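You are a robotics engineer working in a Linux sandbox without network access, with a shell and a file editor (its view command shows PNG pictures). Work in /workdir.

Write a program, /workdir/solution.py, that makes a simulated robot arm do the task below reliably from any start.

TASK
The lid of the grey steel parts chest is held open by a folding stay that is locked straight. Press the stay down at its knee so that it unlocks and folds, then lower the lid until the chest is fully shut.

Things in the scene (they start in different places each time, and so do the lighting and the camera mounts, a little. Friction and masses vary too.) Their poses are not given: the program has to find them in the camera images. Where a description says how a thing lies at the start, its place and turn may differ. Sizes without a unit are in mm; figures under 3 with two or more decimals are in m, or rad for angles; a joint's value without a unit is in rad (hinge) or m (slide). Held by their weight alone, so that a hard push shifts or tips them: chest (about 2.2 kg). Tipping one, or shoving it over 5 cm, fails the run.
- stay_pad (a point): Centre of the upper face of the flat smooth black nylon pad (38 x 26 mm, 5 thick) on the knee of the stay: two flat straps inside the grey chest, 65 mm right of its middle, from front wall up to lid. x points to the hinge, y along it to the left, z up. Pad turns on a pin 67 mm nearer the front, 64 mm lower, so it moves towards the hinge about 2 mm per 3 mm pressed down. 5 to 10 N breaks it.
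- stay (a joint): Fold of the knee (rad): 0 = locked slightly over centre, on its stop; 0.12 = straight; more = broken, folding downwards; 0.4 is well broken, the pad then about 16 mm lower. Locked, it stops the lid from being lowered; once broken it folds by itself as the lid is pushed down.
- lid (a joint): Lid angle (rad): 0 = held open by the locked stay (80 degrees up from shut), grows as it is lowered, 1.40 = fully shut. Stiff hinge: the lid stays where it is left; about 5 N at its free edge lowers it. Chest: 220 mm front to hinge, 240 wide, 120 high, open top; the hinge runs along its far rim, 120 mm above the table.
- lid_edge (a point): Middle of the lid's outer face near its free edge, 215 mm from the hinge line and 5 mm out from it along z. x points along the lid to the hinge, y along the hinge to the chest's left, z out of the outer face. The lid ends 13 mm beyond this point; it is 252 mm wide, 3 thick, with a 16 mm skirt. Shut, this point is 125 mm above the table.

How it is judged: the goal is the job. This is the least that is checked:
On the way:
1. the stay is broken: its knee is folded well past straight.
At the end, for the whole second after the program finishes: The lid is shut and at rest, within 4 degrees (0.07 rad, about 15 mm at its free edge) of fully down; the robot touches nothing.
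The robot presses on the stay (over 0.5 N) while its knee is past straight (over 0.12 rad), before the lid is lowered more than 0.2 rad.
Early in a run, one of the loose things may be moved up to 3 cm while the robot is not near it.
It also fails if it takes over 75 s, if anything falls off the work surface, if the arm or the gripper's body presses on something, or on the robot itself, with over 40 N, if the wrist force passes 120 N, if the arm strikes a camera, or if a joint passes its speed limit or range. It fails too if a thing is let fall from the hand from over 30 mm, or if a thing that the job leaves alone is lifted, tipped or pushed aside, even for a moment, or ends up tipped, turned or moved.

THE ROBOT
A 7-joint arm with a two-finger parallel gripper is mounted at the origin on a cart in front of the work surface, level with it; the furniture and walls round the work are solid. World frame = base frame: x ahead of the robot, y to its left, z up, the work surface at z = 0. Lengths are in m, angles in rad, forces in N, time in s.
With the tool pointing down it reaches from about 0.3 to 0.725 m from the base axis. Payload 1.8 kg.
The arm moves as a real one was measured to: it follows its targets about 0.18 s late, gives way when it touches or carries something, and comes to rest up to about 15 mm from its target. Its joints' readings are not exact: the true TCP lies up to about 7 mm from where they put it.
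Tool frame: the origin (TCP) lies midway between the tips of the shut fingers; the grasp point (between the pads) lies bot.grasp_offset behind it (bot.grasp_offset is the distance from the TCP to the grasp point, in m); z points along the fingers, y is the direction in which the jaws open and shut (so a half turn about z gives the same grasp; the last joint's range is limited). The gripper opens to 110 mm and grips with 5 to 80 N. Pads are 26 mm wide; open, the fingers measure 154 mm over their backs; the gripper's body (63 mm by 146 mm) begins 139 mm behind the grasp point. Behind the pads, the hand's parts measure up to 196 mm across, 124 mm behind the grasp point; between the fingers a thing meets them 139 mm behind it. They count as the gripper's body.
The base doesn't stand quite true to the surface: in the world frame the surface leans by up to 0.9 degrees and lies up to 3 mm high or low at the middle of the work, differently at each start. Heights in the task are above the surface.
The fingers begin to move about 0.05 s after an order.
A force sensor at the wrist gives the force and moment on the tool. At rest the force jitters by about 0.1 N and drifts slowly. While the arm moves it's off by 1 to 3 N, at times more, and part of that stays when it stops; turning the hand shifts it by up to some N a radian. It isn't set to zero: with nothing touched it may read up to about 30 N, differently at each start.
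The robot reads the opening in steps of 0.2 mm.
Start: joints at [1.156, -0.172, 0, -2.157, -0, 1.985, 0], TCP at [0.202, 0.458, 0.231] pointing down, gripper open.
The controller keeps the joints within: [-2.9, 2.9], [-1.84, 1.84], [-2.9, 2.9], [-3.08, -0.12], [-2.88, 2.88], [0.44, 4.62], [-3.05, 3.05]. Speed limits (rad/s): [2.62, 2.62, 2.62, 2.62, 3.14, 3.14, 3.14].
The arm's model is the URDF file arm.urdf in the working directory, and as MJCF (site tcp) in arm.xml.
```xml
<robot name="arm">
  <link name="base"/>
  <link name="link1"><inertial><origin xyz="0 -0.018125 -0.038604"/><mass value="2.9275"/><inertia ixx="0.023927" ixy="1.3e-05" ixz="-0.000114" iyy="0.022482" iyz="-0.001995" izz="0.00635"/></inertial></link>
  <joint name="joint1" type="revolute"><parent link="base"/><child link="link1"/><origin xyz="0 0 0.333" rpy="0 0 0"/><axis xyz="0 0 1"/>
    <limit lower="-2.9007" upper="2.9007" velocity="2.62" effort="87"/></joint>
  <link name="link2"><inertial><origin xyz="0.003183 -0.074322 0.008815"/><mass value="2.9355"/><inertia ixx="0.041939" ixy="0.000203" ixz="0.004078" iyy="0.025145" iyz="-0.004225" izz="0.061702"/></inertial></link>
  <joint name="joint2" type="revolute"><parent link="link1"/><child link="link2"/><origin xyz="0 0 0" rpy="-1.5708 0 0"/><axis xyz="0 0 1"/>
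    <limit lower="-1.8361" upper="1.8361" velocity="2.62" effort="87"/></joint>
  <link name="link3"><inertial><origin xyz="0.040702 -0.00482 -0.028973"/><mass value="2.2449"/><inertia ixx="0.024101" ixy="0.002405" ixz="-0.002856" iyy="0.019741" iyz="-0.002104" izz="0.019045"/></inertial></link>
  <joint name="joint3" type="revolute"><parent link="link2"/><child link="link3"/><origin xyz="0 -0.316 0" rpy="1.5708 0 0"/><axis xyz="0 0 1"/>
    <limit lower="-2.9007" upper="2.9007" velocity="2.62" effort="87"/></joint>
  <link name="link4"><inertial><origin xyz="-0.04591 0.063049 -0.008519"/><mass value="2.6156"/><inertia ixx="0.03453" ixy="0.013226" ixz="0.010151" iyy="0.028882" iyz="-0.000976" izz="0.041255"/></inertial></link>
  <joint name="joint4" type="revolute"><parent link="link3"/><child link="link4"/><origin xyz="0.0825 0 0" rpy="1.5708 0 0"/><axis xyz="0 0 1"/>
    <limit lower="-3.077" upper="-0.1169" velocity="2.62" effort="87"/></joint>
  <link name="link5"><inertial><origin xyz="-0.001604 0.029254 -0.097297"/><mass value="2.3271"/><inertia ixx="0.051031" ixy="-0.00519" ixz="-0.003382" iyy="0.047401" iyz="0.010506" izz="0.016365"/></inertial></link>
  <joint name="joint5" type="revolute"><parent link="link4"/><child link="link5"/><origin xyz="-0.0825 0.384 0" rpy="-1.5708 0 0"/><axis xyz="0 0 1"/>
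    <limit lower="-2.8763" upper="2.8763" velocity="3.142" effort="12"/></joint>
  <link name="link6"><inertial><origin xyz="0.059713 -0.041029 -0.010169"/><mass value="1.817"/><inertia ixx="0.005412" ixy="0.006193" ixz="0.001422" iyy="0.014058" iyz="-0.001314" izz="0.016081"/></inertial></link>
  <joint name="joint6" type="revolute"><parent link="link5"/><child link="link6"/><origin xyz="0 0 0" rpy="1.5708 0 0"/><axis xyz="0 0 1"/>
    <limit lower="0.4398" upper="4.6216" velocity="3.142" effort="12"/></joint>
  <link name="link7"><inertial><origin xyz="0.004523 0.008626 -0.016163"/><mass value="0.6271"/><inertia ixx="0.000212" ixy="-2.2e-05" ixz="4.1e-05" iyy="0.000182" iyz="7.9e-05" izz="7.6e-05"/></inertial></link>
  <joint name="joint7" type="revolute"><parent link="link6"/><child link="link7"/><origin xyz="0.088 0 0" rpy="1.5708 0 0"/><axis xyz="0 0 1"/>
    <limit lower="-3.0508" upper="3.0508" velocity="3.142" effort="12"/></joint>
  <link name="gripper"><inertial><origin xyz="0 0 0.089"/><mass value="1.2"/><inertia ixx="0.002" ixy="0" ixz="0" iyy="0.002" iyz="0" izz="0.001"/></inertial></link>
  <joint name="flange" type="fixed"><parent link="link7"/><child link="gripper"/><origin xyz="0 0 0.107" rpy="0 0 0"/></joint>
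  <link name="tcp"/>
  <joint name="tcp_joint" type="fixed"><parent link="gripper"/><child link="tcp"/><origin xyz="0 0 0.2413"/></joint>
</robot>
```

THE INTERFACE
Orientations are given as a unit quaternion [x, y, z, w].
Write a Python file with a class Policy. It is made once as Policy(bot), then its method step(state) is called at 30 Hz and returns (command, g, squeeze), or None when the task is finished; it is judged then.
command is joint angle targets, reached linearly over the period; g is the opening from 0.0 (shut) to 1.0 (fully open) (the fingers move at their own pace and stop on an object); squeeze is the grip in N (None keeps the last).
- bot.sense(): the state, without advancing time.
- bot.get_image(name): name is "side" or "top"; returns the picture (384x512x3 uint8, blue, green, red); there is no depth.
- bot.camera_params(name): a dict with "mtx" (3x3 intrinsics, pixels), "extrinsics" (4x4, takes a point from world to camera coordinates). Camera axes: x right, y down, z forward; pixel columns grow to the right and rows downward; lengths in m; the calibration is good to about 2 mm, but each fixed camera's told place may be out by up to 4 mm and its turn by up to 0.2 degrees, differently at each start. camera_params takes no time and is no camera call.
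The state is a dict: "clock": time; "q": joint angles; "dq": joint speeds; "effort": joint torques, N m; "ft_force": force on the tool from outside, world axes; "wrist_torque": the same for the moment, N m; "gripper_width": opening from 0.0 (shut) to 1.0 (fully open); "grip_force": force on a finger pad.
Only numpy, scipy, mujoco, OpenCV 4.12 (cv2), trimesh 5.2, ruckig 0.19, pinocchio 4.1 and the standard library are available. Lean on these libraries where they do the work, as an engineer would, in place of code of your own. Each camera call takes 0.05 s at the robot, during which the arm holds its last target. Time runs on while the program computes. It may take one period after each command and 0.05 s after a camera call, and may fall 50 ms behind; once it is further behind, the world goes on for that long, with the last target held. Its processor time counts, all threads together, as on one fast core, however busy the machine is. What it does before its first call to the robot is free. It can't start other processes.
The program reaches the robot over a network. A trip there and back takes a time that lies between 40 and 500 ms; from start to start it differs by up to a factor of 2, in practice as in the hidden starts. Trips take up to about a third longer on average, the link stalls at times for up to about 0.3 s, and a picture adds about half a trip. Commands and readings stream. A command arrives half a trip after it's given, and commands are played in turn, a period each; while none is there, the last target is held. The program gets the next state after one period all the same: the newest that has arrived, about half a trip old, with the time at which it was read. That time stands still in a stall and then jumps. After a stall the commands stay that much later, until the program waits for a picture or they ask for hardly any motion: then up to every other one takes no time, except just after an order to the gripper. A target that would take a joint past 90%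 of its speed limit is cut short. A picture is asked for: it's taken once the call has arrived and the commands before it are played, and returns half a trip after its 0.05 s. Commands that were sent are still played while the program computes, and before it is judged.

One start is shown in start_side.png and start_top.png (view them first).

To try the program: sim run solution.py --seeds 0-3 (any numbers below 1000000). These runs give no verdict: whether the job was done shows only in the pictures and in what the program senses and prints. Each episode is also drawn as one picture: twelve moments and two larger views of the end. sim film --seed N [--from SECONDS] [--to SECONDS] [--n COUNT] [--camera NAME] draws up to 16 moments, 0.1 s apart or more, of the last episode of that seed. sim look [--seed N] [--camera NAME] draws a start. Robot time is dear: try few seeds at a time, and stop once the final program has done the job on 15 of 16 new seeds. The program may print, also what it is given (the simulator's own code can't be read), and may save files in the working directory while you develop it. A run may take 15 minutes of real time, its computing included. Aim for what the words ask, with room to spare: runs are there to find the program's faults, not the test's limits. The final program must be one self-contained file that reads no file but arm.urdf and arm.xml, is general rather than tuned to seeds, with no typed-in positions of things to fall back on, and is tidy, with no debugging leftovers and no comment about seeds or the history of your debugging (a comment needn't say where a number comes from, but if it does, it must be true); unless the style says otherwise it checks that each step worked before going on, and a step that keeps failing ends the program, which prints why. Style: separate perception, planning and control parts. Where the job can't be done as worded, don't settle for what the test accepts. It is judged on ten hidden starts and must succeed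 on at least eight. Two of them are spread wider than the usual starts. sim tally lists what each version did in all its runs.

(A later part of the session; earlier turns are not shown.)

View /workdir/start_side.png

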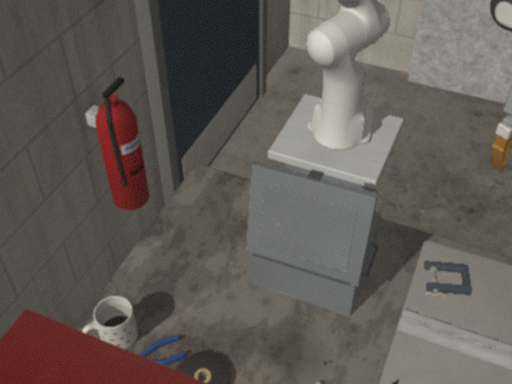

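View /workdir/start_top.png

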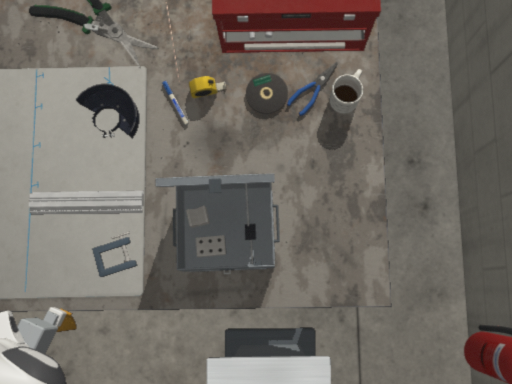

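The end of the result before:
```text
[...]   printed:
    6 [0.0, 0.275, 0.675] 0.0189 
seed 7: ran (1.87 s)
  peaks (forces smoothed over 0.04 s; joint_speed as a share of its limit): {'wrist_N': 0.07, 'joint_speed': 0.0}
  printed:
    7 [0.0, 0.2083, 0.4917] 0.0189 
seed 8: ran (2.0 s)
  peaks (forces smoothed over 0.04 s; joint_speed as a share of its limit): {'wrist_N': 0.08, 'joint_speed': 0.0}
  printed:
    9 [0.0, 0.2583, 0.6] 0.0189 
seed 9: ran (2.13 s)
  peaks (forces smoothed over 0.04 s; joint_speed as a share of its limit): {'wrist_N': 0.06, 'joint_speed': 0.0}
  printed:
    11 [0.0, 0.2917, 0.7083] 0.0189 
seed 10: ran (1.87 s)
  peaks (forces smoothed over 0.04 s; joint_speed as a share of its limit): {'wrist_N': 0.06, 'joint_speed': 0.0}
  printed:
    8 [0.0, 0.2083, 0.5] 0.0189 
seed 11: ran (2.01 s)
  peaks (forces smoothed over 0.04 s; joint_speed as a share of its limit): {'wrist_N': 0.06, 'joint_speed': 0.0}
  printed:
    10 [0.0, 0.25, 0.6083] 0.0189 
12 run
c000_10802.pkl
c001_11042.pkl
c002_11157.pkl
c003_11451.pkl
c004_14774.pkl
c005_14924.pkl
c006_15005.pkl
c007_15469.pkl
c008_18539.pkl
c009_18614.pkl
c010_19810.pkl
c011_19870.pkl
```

```bash
cd /workdir; cat > v.py <<'E'
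import pickle,glob,cv2,numpy as np
np.set_printoptions(precision=3,suppress=True)
D=[pickle.load(open(f,'rb')) for f in sorted(glob.glob('data/c*.pkl'))]
for d in D[:3]:
  for n in('top','side'):
    p=d[n+'_p'];E=np.array(p['extrinsics']);print(n,p['mtx'],-E[:3,:3].T@E[:3,3],E[:3,:3],p.keys())
for n in('top','side'):
  cv2.imwrite(f'pics/all_{n}.png',np.vstack([np.hstack([d[n] for d in D[i:i+4]]) for i in(0,4,8)]))
E
python3 v.py
```

View /workdir/pics/all_top.png

View /workdir/pics/all_side.png

```text
top [[579.57    0.    268.203]
 [  0.    579.57  188.711]
 [  0.      0.      1.   ]] [ 0.339 -0.015  1.554] [[-0.019 -1.     0.006]
 [-0.989  0.018 -0.147]
 [ 0.147 -0.009 -0.989]] dict_keys(['mtx', 'extrinsics'])
side [[639.324   0.    248.587]
 [  0.    639.324 187.884]
 [  0.      0.      1.   ]] [1.423 0.369 1.198] [[-0.42   0.907 -0.003]
 [ 0.634  0.291 -0.717]
 [-0.65  -0.303 -0.697]] dict_keys(['mtx', 'extrinsics'])
top [[579.57    0.    268.203]
 [  0.    579.57  188.711]
 [  0.      0.      1.   ]] [ 0.318 -0.018  1.557] [[ 0.004 -1.    -0.006]
 [-0.983 -0.003 -0.184]
 [ 0.184  0.006 -0.983]] dict_keys(['mtx', 'extrinsics'])
side [[639.324   0.    248.587]
 [  0.    639.324 187.884]
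 [  0.      0.      1.   ]] [1.391 0.353 1.191] [[-0.416  0.909 -0.002]
 [ 0.638  0.29  -0.713]
 [-0.648 -0.298 -0.701]] dict_keys(['mtx', 'extrinsics'])
top [[579.57    0.    268.203]
 [  0.    579.57  188.711]
 [  0.      0.      1.   ]] [ 0.297 -0.03   1.568] [[-0.012 -1.    -0.01 ]
 [-0.983  0.014 -0.181]
 [ 0.181  0.008 -0.983]] dict_keys(['mtx', 'extrinsics'])
side [[639.324   0.    248.587]
 [  0.    639.324 187.884]
 [  0.      0.      1.   ]] [1.372 0.353 1.212] [[-0.42   0.907  0.013]
 [ 0.658  0.315 -0.684]
 [-0.625 -0.279 -0.729]] dict_keys(['mtx', 'extrinsics'])
```

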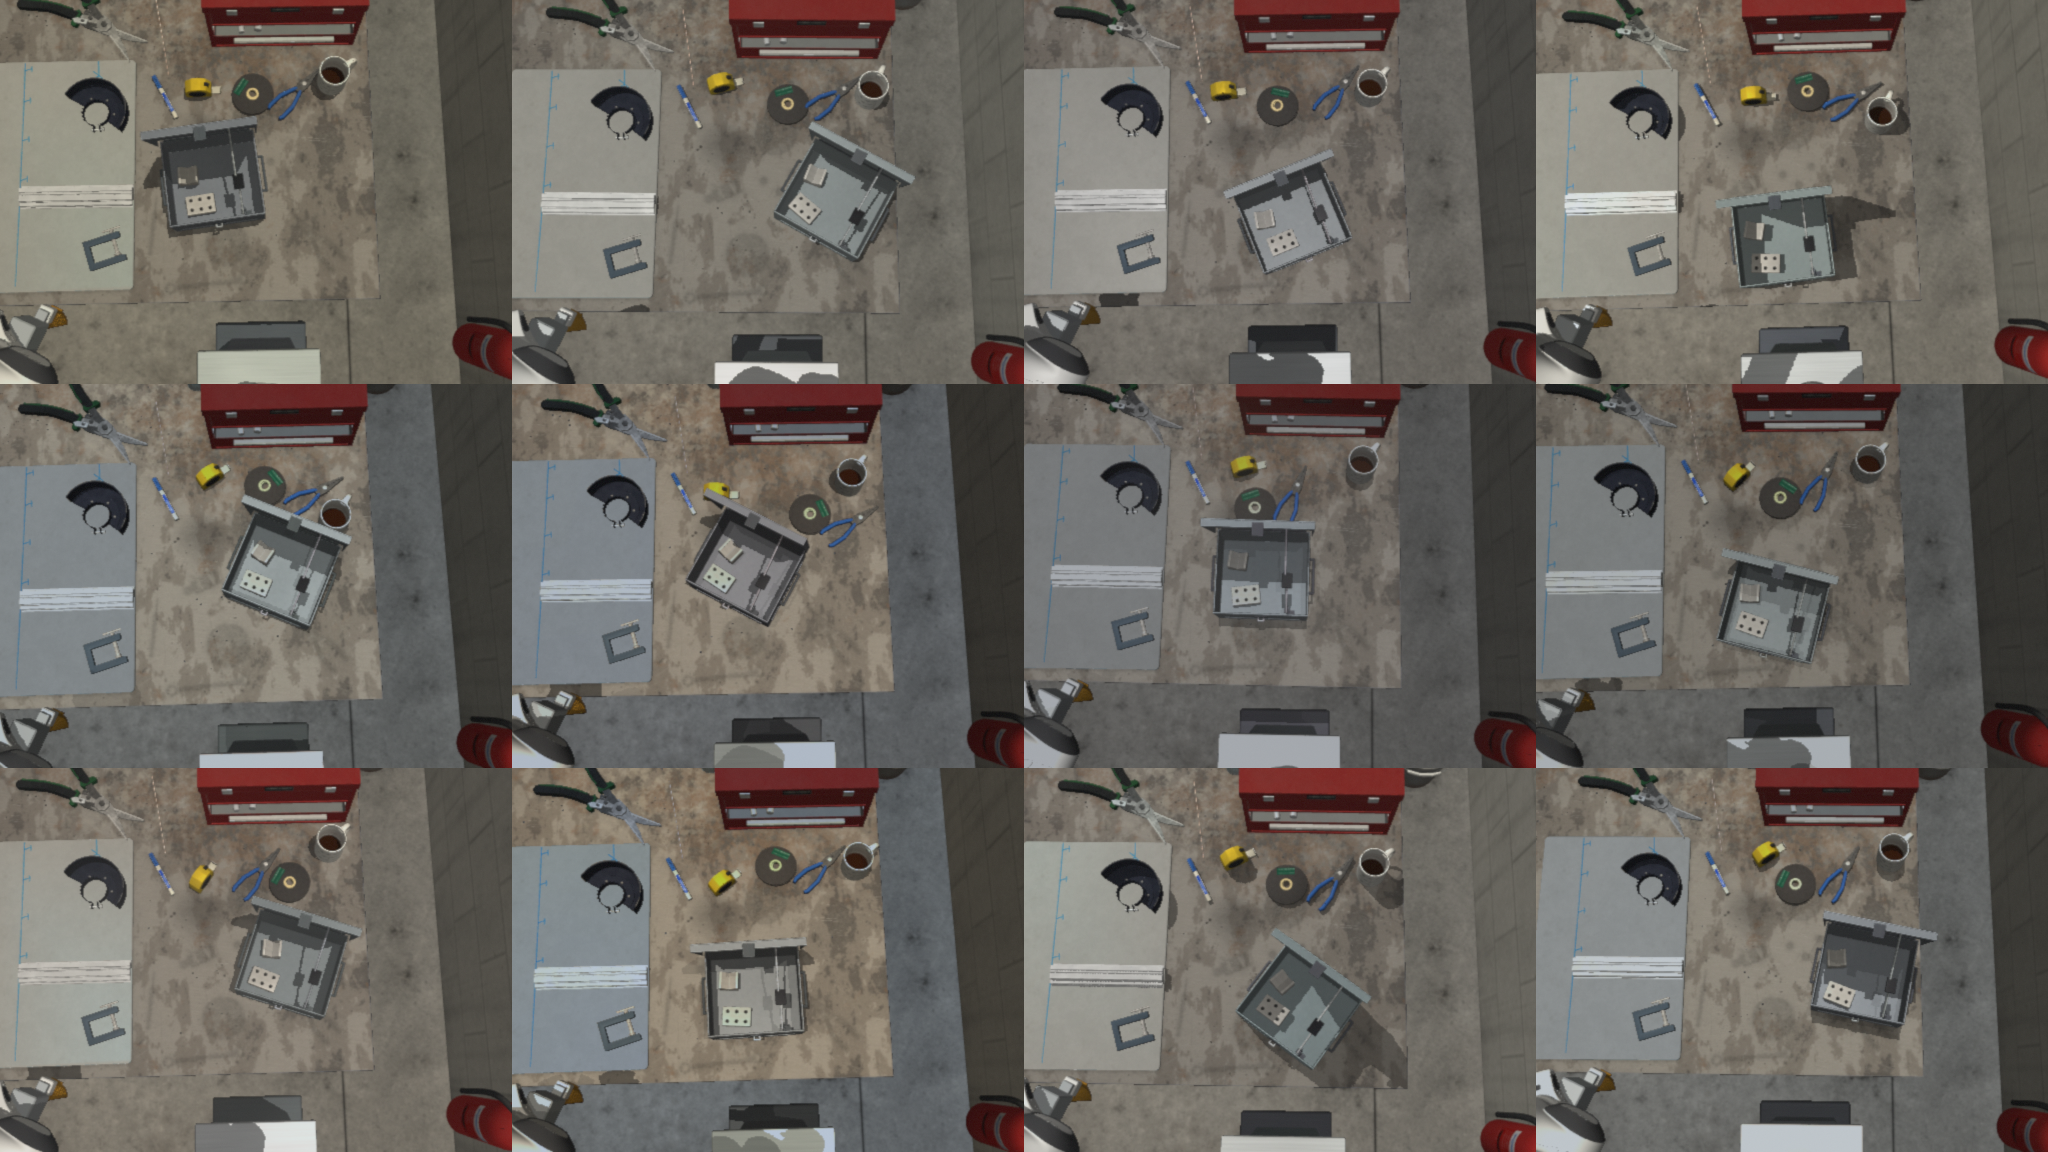

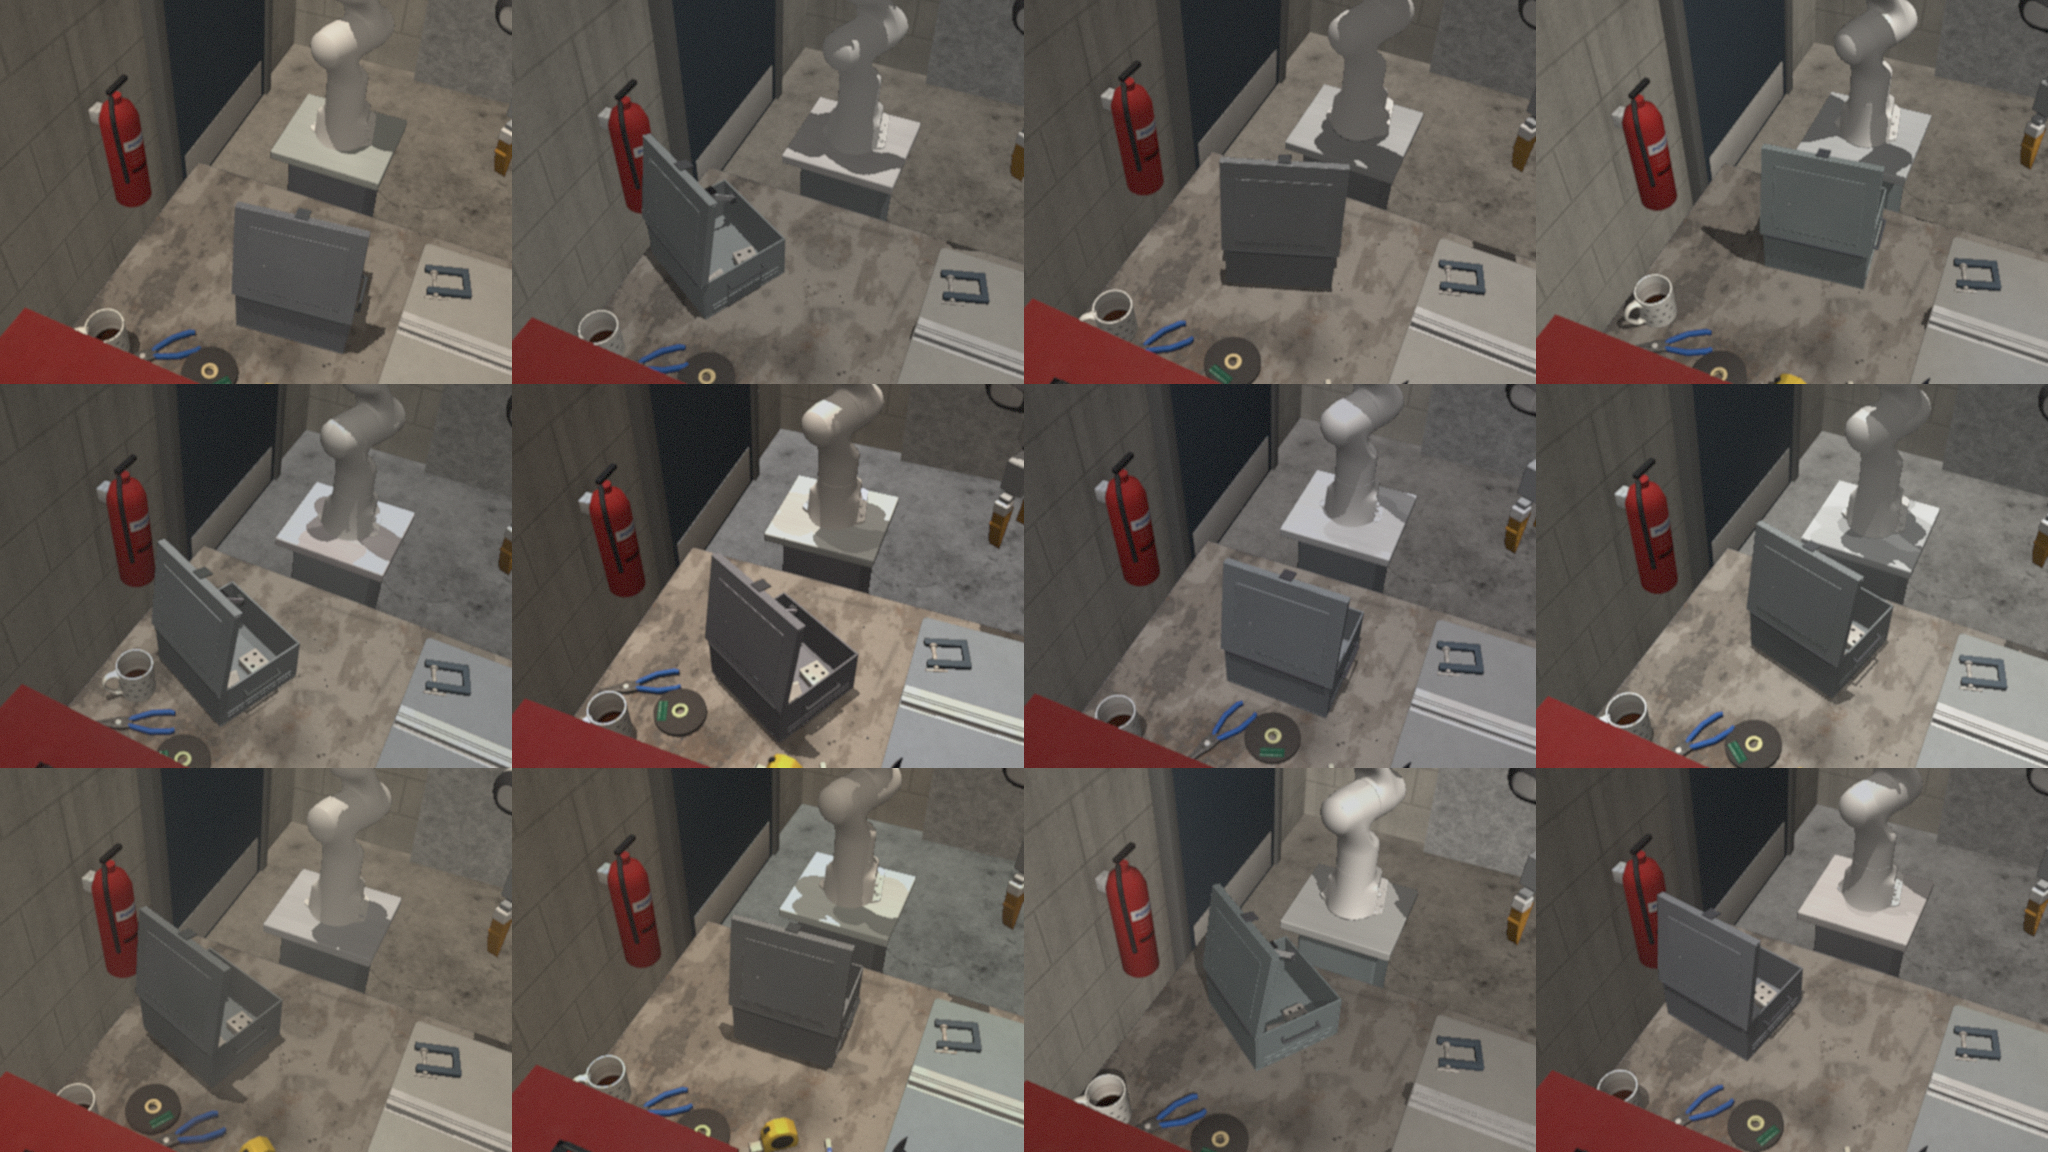

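```bash
cd /workdir; cat > v2.py <<'E'
import pickle,glob,cv2,numpy as np
D=[pickle.load(open(f,'rb')) for f in sorted(glob.glob('data/c*.pkl'))]
def cr(im,x,y,h=85,s=5): 
    return cv2.resize(np.clip(im[y-h:y+h,x-h:x+h]*1.6,0,255).astype('uint8'),None,fx=s,fy=s,interpolation=cv2.INTER_CUBIC)
cv2.imwrite('pics/z.png',np.vstack([np.hstack([cr(D[1]['top'],330,195),cr(D[9]['top'],240,220)]),np.hstack([cr(D[1]['side'],200,225),cr(D[10]['side'],250,210)])]))
E
python3 v2.py
```

View /workdir/pics/z.png

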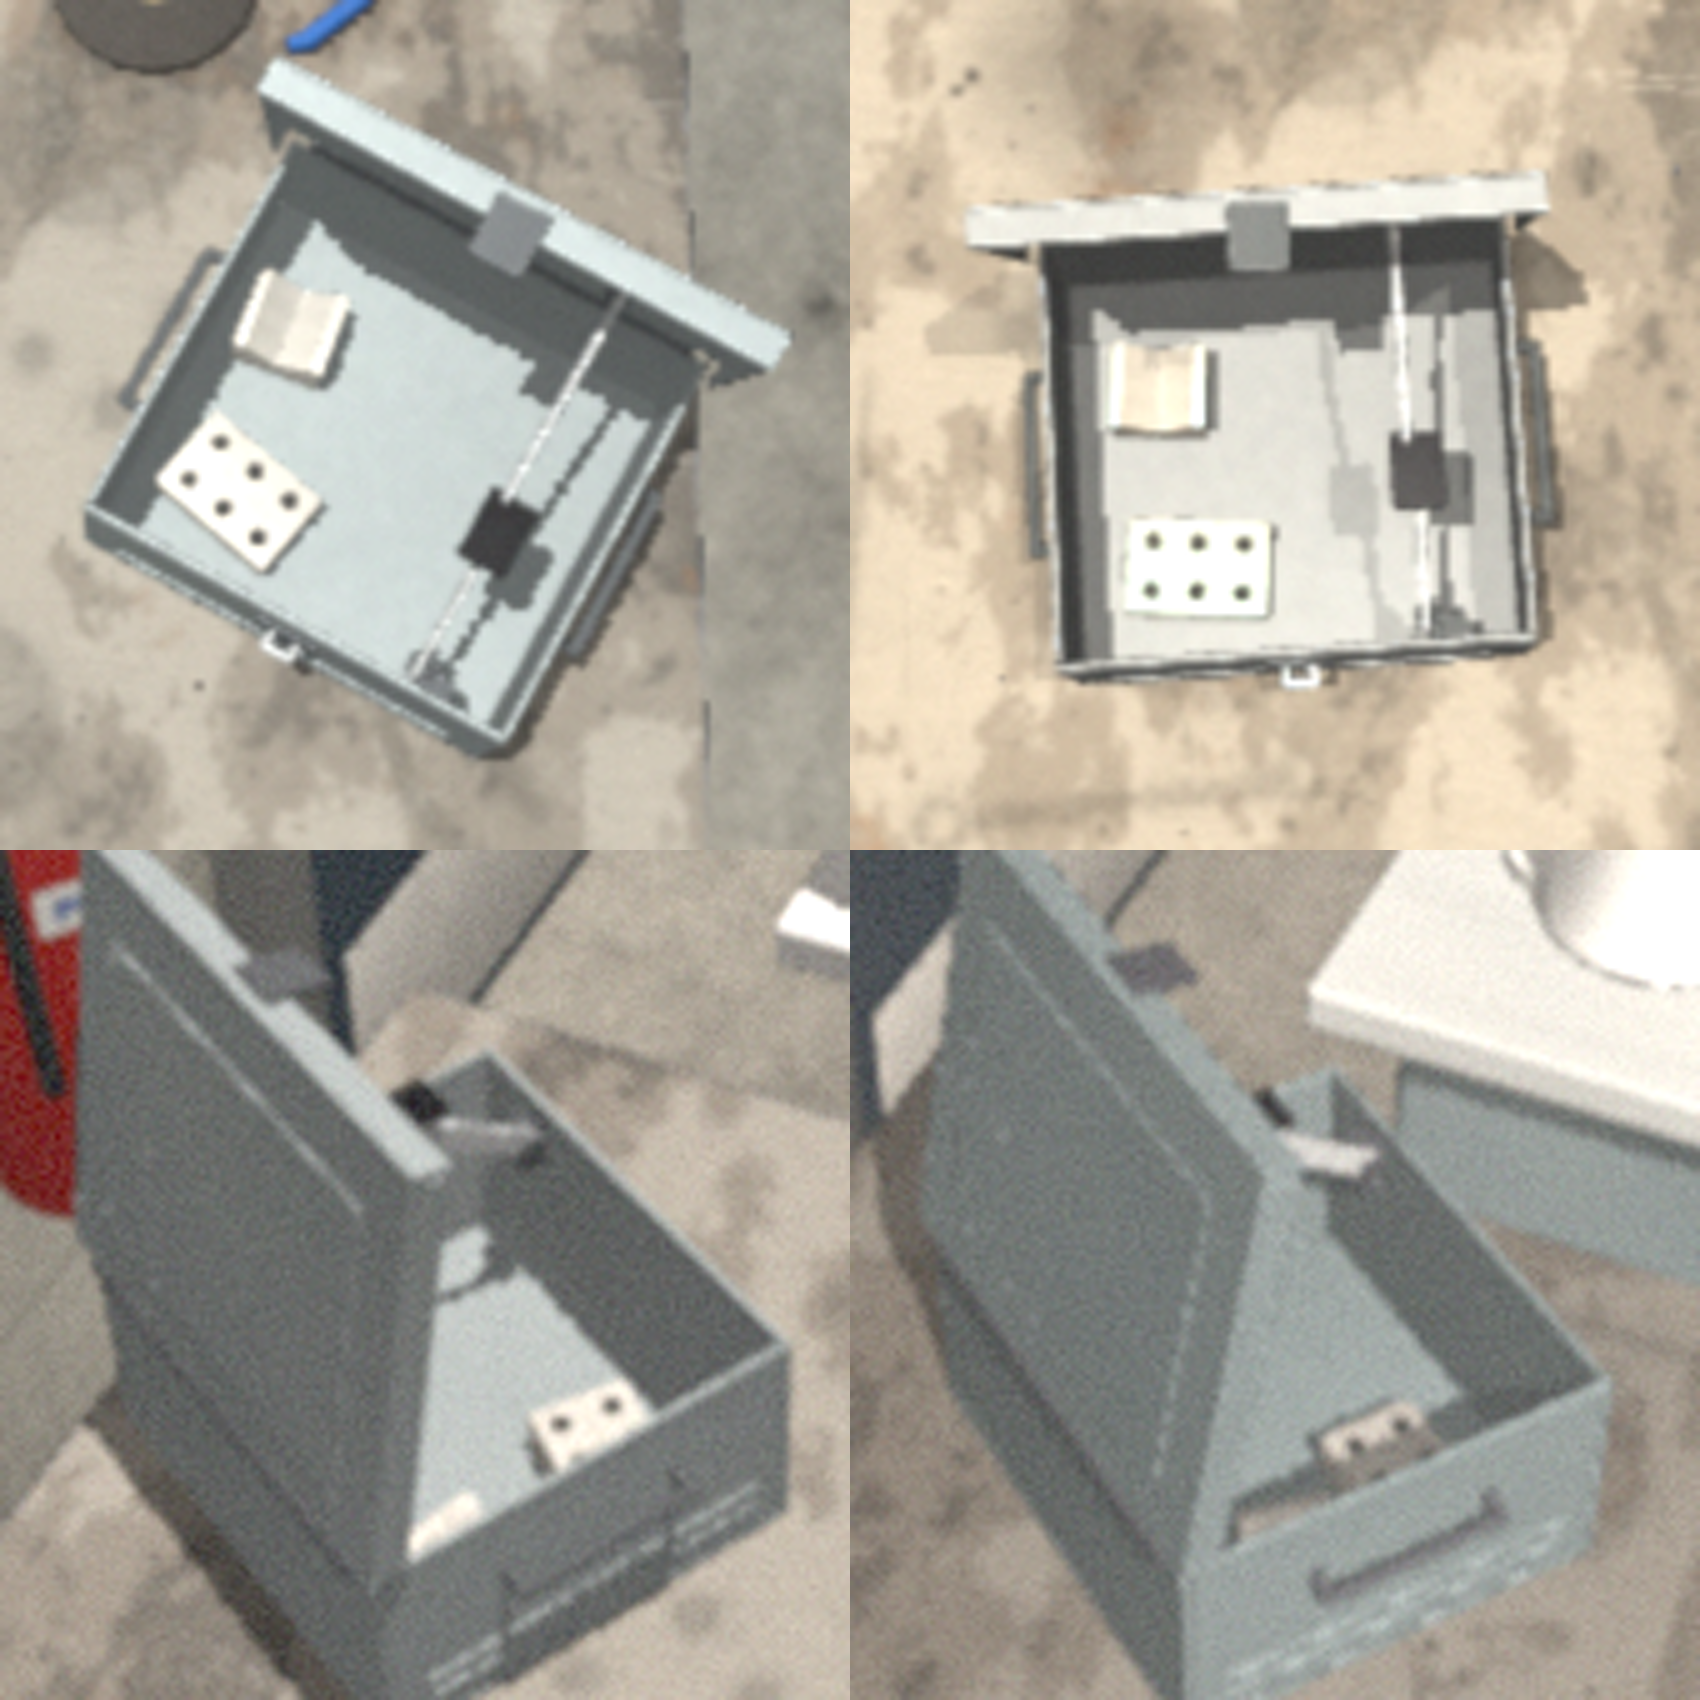

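```bash
cd /workdir; cat > perc.py <<'E'
import cv2
import numpy as np
from scipy.optimize import minimize

DEPTH, WIDTH, HEIGHT = 0.220, 0.240, 0.120
LID_LENGTH, LID_WIDTH = 0.228, 0.252
LID_OUTER, LID_SKIRT = 0.005, -0.013
LID_OPEN = np.radians(80)
HINGE = np.array([0.0, 0.0, HEIGHT])

def lid_axes(opening):
    c, s = np.cos(opening), np.sin(opening)
    return np.array([[-c, 0, s], [0, 1, 0], [s, 0, c]])

def rot_z(a):
    c, s = np.cos(a), np.sin(a)
    return np.array([[c, -s, 0], [s, c, 0], [0, 0, 1]])

def to_world(pose, p):
    return np.asarray(p) @ rot_z(pose[2]).T + [pose[0], pose[1], 0]

def box_edges(lo, hi, spacing):
    pts, dirs = [], []
    for ax in range(3):
        n = max(2, round((hi[ax]-lo[ax])/spacing))
        b, c = (ax+1) % 3, (ax+2) % 3
        for u in (lo[b], hi[b]):
            for v in (lo[c], hi[c]):
                p = np.empty((n, 3))
                p[:, ax] = lo[ax] + (np.arange(n)+0.5)/n*(hi[ax]-lo[ax])
                p[:, b], p[:, c] = u, v
                pts.append(p); dirs.append(np.tile(np.eye(3)[ax], (n, 1)))
    return np.vstack(pts), np.vstack(dirs)

def hidden(p, eye, lo, hi, shrink=0.001):
    d = eye - p
    d = np.where(np.abs(d) < 1e-9, 1e-9, d)
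    a, b = (lo+shrink-p)/d, (hi-shrink-p)/d
    return np.maximum(np.minimum(a, b).max(1), 0) < np.maximum(a, b).min(1)

def outline(eye, opening, spacing):
    body = np.array([-DEPTH, -WIDTH/2, 0]), np.array([0, WIDTH/2, HEIGHT])
    lid = np.array([0, -LID_WIDTH/2, LID_SKIRT]), np.array([LID_LENGTH, LID_WIDTH/2, LID_OUTER])
    A = lid_axes(opening)
    pb, db = box_edges(*body, spacing); pl, dl = box_edges(*lid, spacing)
    p, d = np.vstack([pb, pl@A+HINGE]), np.vstack([db, dl@A])
    keep = ~hidden(p, eye, *body) & ~hidden((p-HINGE)@A.T, A@(eye-HINGE), *lid)
    return p[keep], d[keep]

class View:
    def __init__(s, img, par):
        s.img = img
        E = np.asarray(par['extrinsics']); s.P = np.asarray(par['mtx'])@E[:3]
        s.eye = -E[:3, :3].T@E[:3, 3]
        L = np.log(img.astype(np.float32)+10)
        grey = L.mean(2)
        ch = np.dstack([cv2.GaussianBlur(grey,(0,0),0.6), cv2.GaussianBlur(2*(L[..., 0]-L[..., 2]),(0,0),1.0)])
        gx, gy = (cv2.Scharr(ch, -1, *o, scale=1/32) for o in ((1, 0), (0, 1)))
        xx, yy, xy = (gx*gx).sum(2), (gy*gy).sum(2), (gx*gy).sum(2)
        g = np.sqrt(xx+yy)
        f = np.dstack([xx-yy, 2*xy])/((g+0.01)*(g+0.06))[..., None]
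        s.fields = {b: cv2.GaussianBlur(f, (0, 0), b) for b in (2.5, 0.7)}
    def project(s, p):
        h = p@s.P[:, :3].T+s.P[:, 3]
        return h[..., :2]/h[..., 2:]
    def model(s, pose, opening, spacing=0.008):
        return outline((s.eye-[pose[0], pose[1], 0])@rot_z(pose[2]), opening, spacing)
    def score(s, xy, yaw, model, blur):
        p, d = (m@rot_z(yaw).T for m in model)
        off = np.c_[xy, np.zeros(len(xy))]
        mid = p+off.mean(0)
        t = s.project(mid+1e-3*d)-s.project(mid)
        w = np.minimum(np.hypot(*t.T)/np.hypot(*t.T).max()*1.5,1)
        a = 2*np.arctan2(t[:, 1], t[:, 0])
        uv = s.project((p[None]+off[:, None])).astype(np.float32)
        f = cv2.remap(s.fields[blur], uv, None, cv2.INTER_LINEAR)
        return -(f[..., 0]@(w*np.cos(a))+f[..., 1]@(w*np.sin(a)))/w.sum()

def refine(view, pose, opening, blurs=(2.5,0.7)):
    pose = np.array(pose, float); unit = np.array([0.004, 0.004, 0.025])
    for blur in blurs:
        m = view.model(pose, opening)
        def cost(v):
            p = pose+v*unit
            return -view.score(p[None, :2], p[2], m, blur)[0]
        r = minimize(cost, np.zeros(3), method='Nelder-Mead', options=dict(initial_simplex=np.vstack([np.zeros(3), np.eye(3)]), xatol=0.05, fatol=1e-3))
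        pose = pose+r.x*unit
    return pose, -r.fun

def search(top, side):
    c = []
    step=0.008
    for yaw in np.radians(np.arange(-90, 91, 5)):
        for x0 in (0.35,0.6):
          for y0 in (-0.45,-0.15,0.15):
            xy = np.mgrid[x0:x0+0.25:step, y0:y0+0.3:step].reshape(2, -1).T
            pose=[*xy.mean(0),yaw]
            sc = sum(v.score(xy, yaw, v.model(pose, LID_OPEN, 0.025), 2.5) for v in (top,side))
            k = sc.argmax(); c.append((sc[k], *xy[k], yaw))
    c.sort(reverse=True)
    return c
E
cat > t1.py <<'E'
from perc import *
import pickle,glob,time
np.set_printoptions(precision=4,suppress=True)
D=[pickle.load(open(f,'rb')) for f in sorted(glob.glob('data/c*.pkl'))]
T=[];S=[];R=[]
for d in D:
    t=time.process_time()
    top,side=View(d['top'],d['top_p']),View(d['side'],d['side_p'])
    c=search(top,side)
    far=[k for k in c if np.hypot(k[1]-c[0][1],k[2]-c[0][2])>0.04 or abs(k[3]-c[0][3])>0.3][0]
    pt,st=refine(top,c[0][1:],LID_OPEN);ps,ss=refine(side,pt,LID_OPEN)
    print(np.array(c[0]),round(far[0],3),pt,round(st,2),(ps-pt)*1000,round(ss,2),round(time.process_time()-t,2))
    R.append((pt,ps))
    for v,p,L in((top,pt,T),(side,ps,S)):
        uv=v.project(to_world(p,v.model(p,LID_OPEN)[0]));c0=(uv.mean(0)-85).astype(int);k=3
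        im=cv2.warpAffine(np.clip(v.img*1.5,0,255).astype('uint8'),np.array([[k,0,-k*c0[0]],[0,k,-k*c0[1]]],float),(510,510),flags=cv2.INTER_CUBIC)
        for u in (uv-c0)*k: cv2.circle(im,tuple(np.round(u).astype(int)),1,(0,0,255),-1)
        L.append(im)
pickle.dump(R,open('data/fits.pk','wb'))
for n,L in(('t',T),('s',S)):cv2.imwrite(f'pics/fit_{n}.png',np.vstack([np.hstack(L[i:i+4]) for i in(0,4,8)]))
E
python3 t1.py
```

View /workdir/pics/fit_t.png

View /workdir/pics/fit_s.png

```text
[0.5491 0.696  0.122  0.0873] 0.305 [0.6965 0.1277 0.1197] 0.5 [ 3.9745 -4.592   4.9446] 0.42 2.29
[ 0.573   0.664  -0.202  -0.5236] 0.253 [ 0.663  -0.2045 -0.511 ] 0.56 [-2.8893  4.8223 -5.5065] 0.44 2.29
[0.5503 0.598  0.026  0.3491] 0.26 [0.5985 0.025  0.3741] 0.47 [ 2.2459  3.7497 -8.7976] 0.45 2.48
[0.5616 0.558  0.05   0.0873] 0.307 [0.5557 0.048  0.0969] 0.56 [ 5.7444  7.3649 14.913 ] 0.41 2.43
[ 0.5751  0.712  -0.11   -0.4363] 0.311 [ 0.7071 -0.1099 -0.4181] 0.57 [ 6.2366 -2.2657  0.4637] 0.47 2.32
[ 0.6711  0.704   0.01   -0.5236] 0.321 [ 0.7028  0.0099 -0.5032] 0.52 [ 1.7518 -0.705   0.0323] 0.52 2.45
[0.5552 0.68   0.058  0.    ] 0.294 [ 0.678   0.0474 -0.0134] 0.5 [-0.719   7.1887 -4.7334] 0.45 2.54
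[ 0.579   0.582   0.002  -0.2618] 0.283 [ 0.5799 -0.0008 -0.2636] 0.5 [-3.3107 -0.7698 -2.7583] 0.44 2.72
[ 0.5208  0.664  -0.142  -0.3491] 0.218 [ 0.6638 -0.139  -0.3351] 0.48 [-0.0995  1.7277  0.266 ] 0.36 2.67
[0.5621 0.608  0.042  0.0873] 0.343 [0.6099 0.0419 0.0404] 0.53 [-1.8153 -1.2062 -2.5992] 0.4 2.71
[ 0.4525  0.566  -0.102  -0.6109] 0.277 [ 0.5609 -0.1018 -0.6201] 0.54 [12.3269 -1.7449  0.9152] 0.39 2.76
[ 0.5873  0.648  -0.178  -0.1745] 0.29 [ 0.6511 -0.1778 -0.1905] 0.52 [-1.4924  1.6369  0.6944] 0.44 2.62
```

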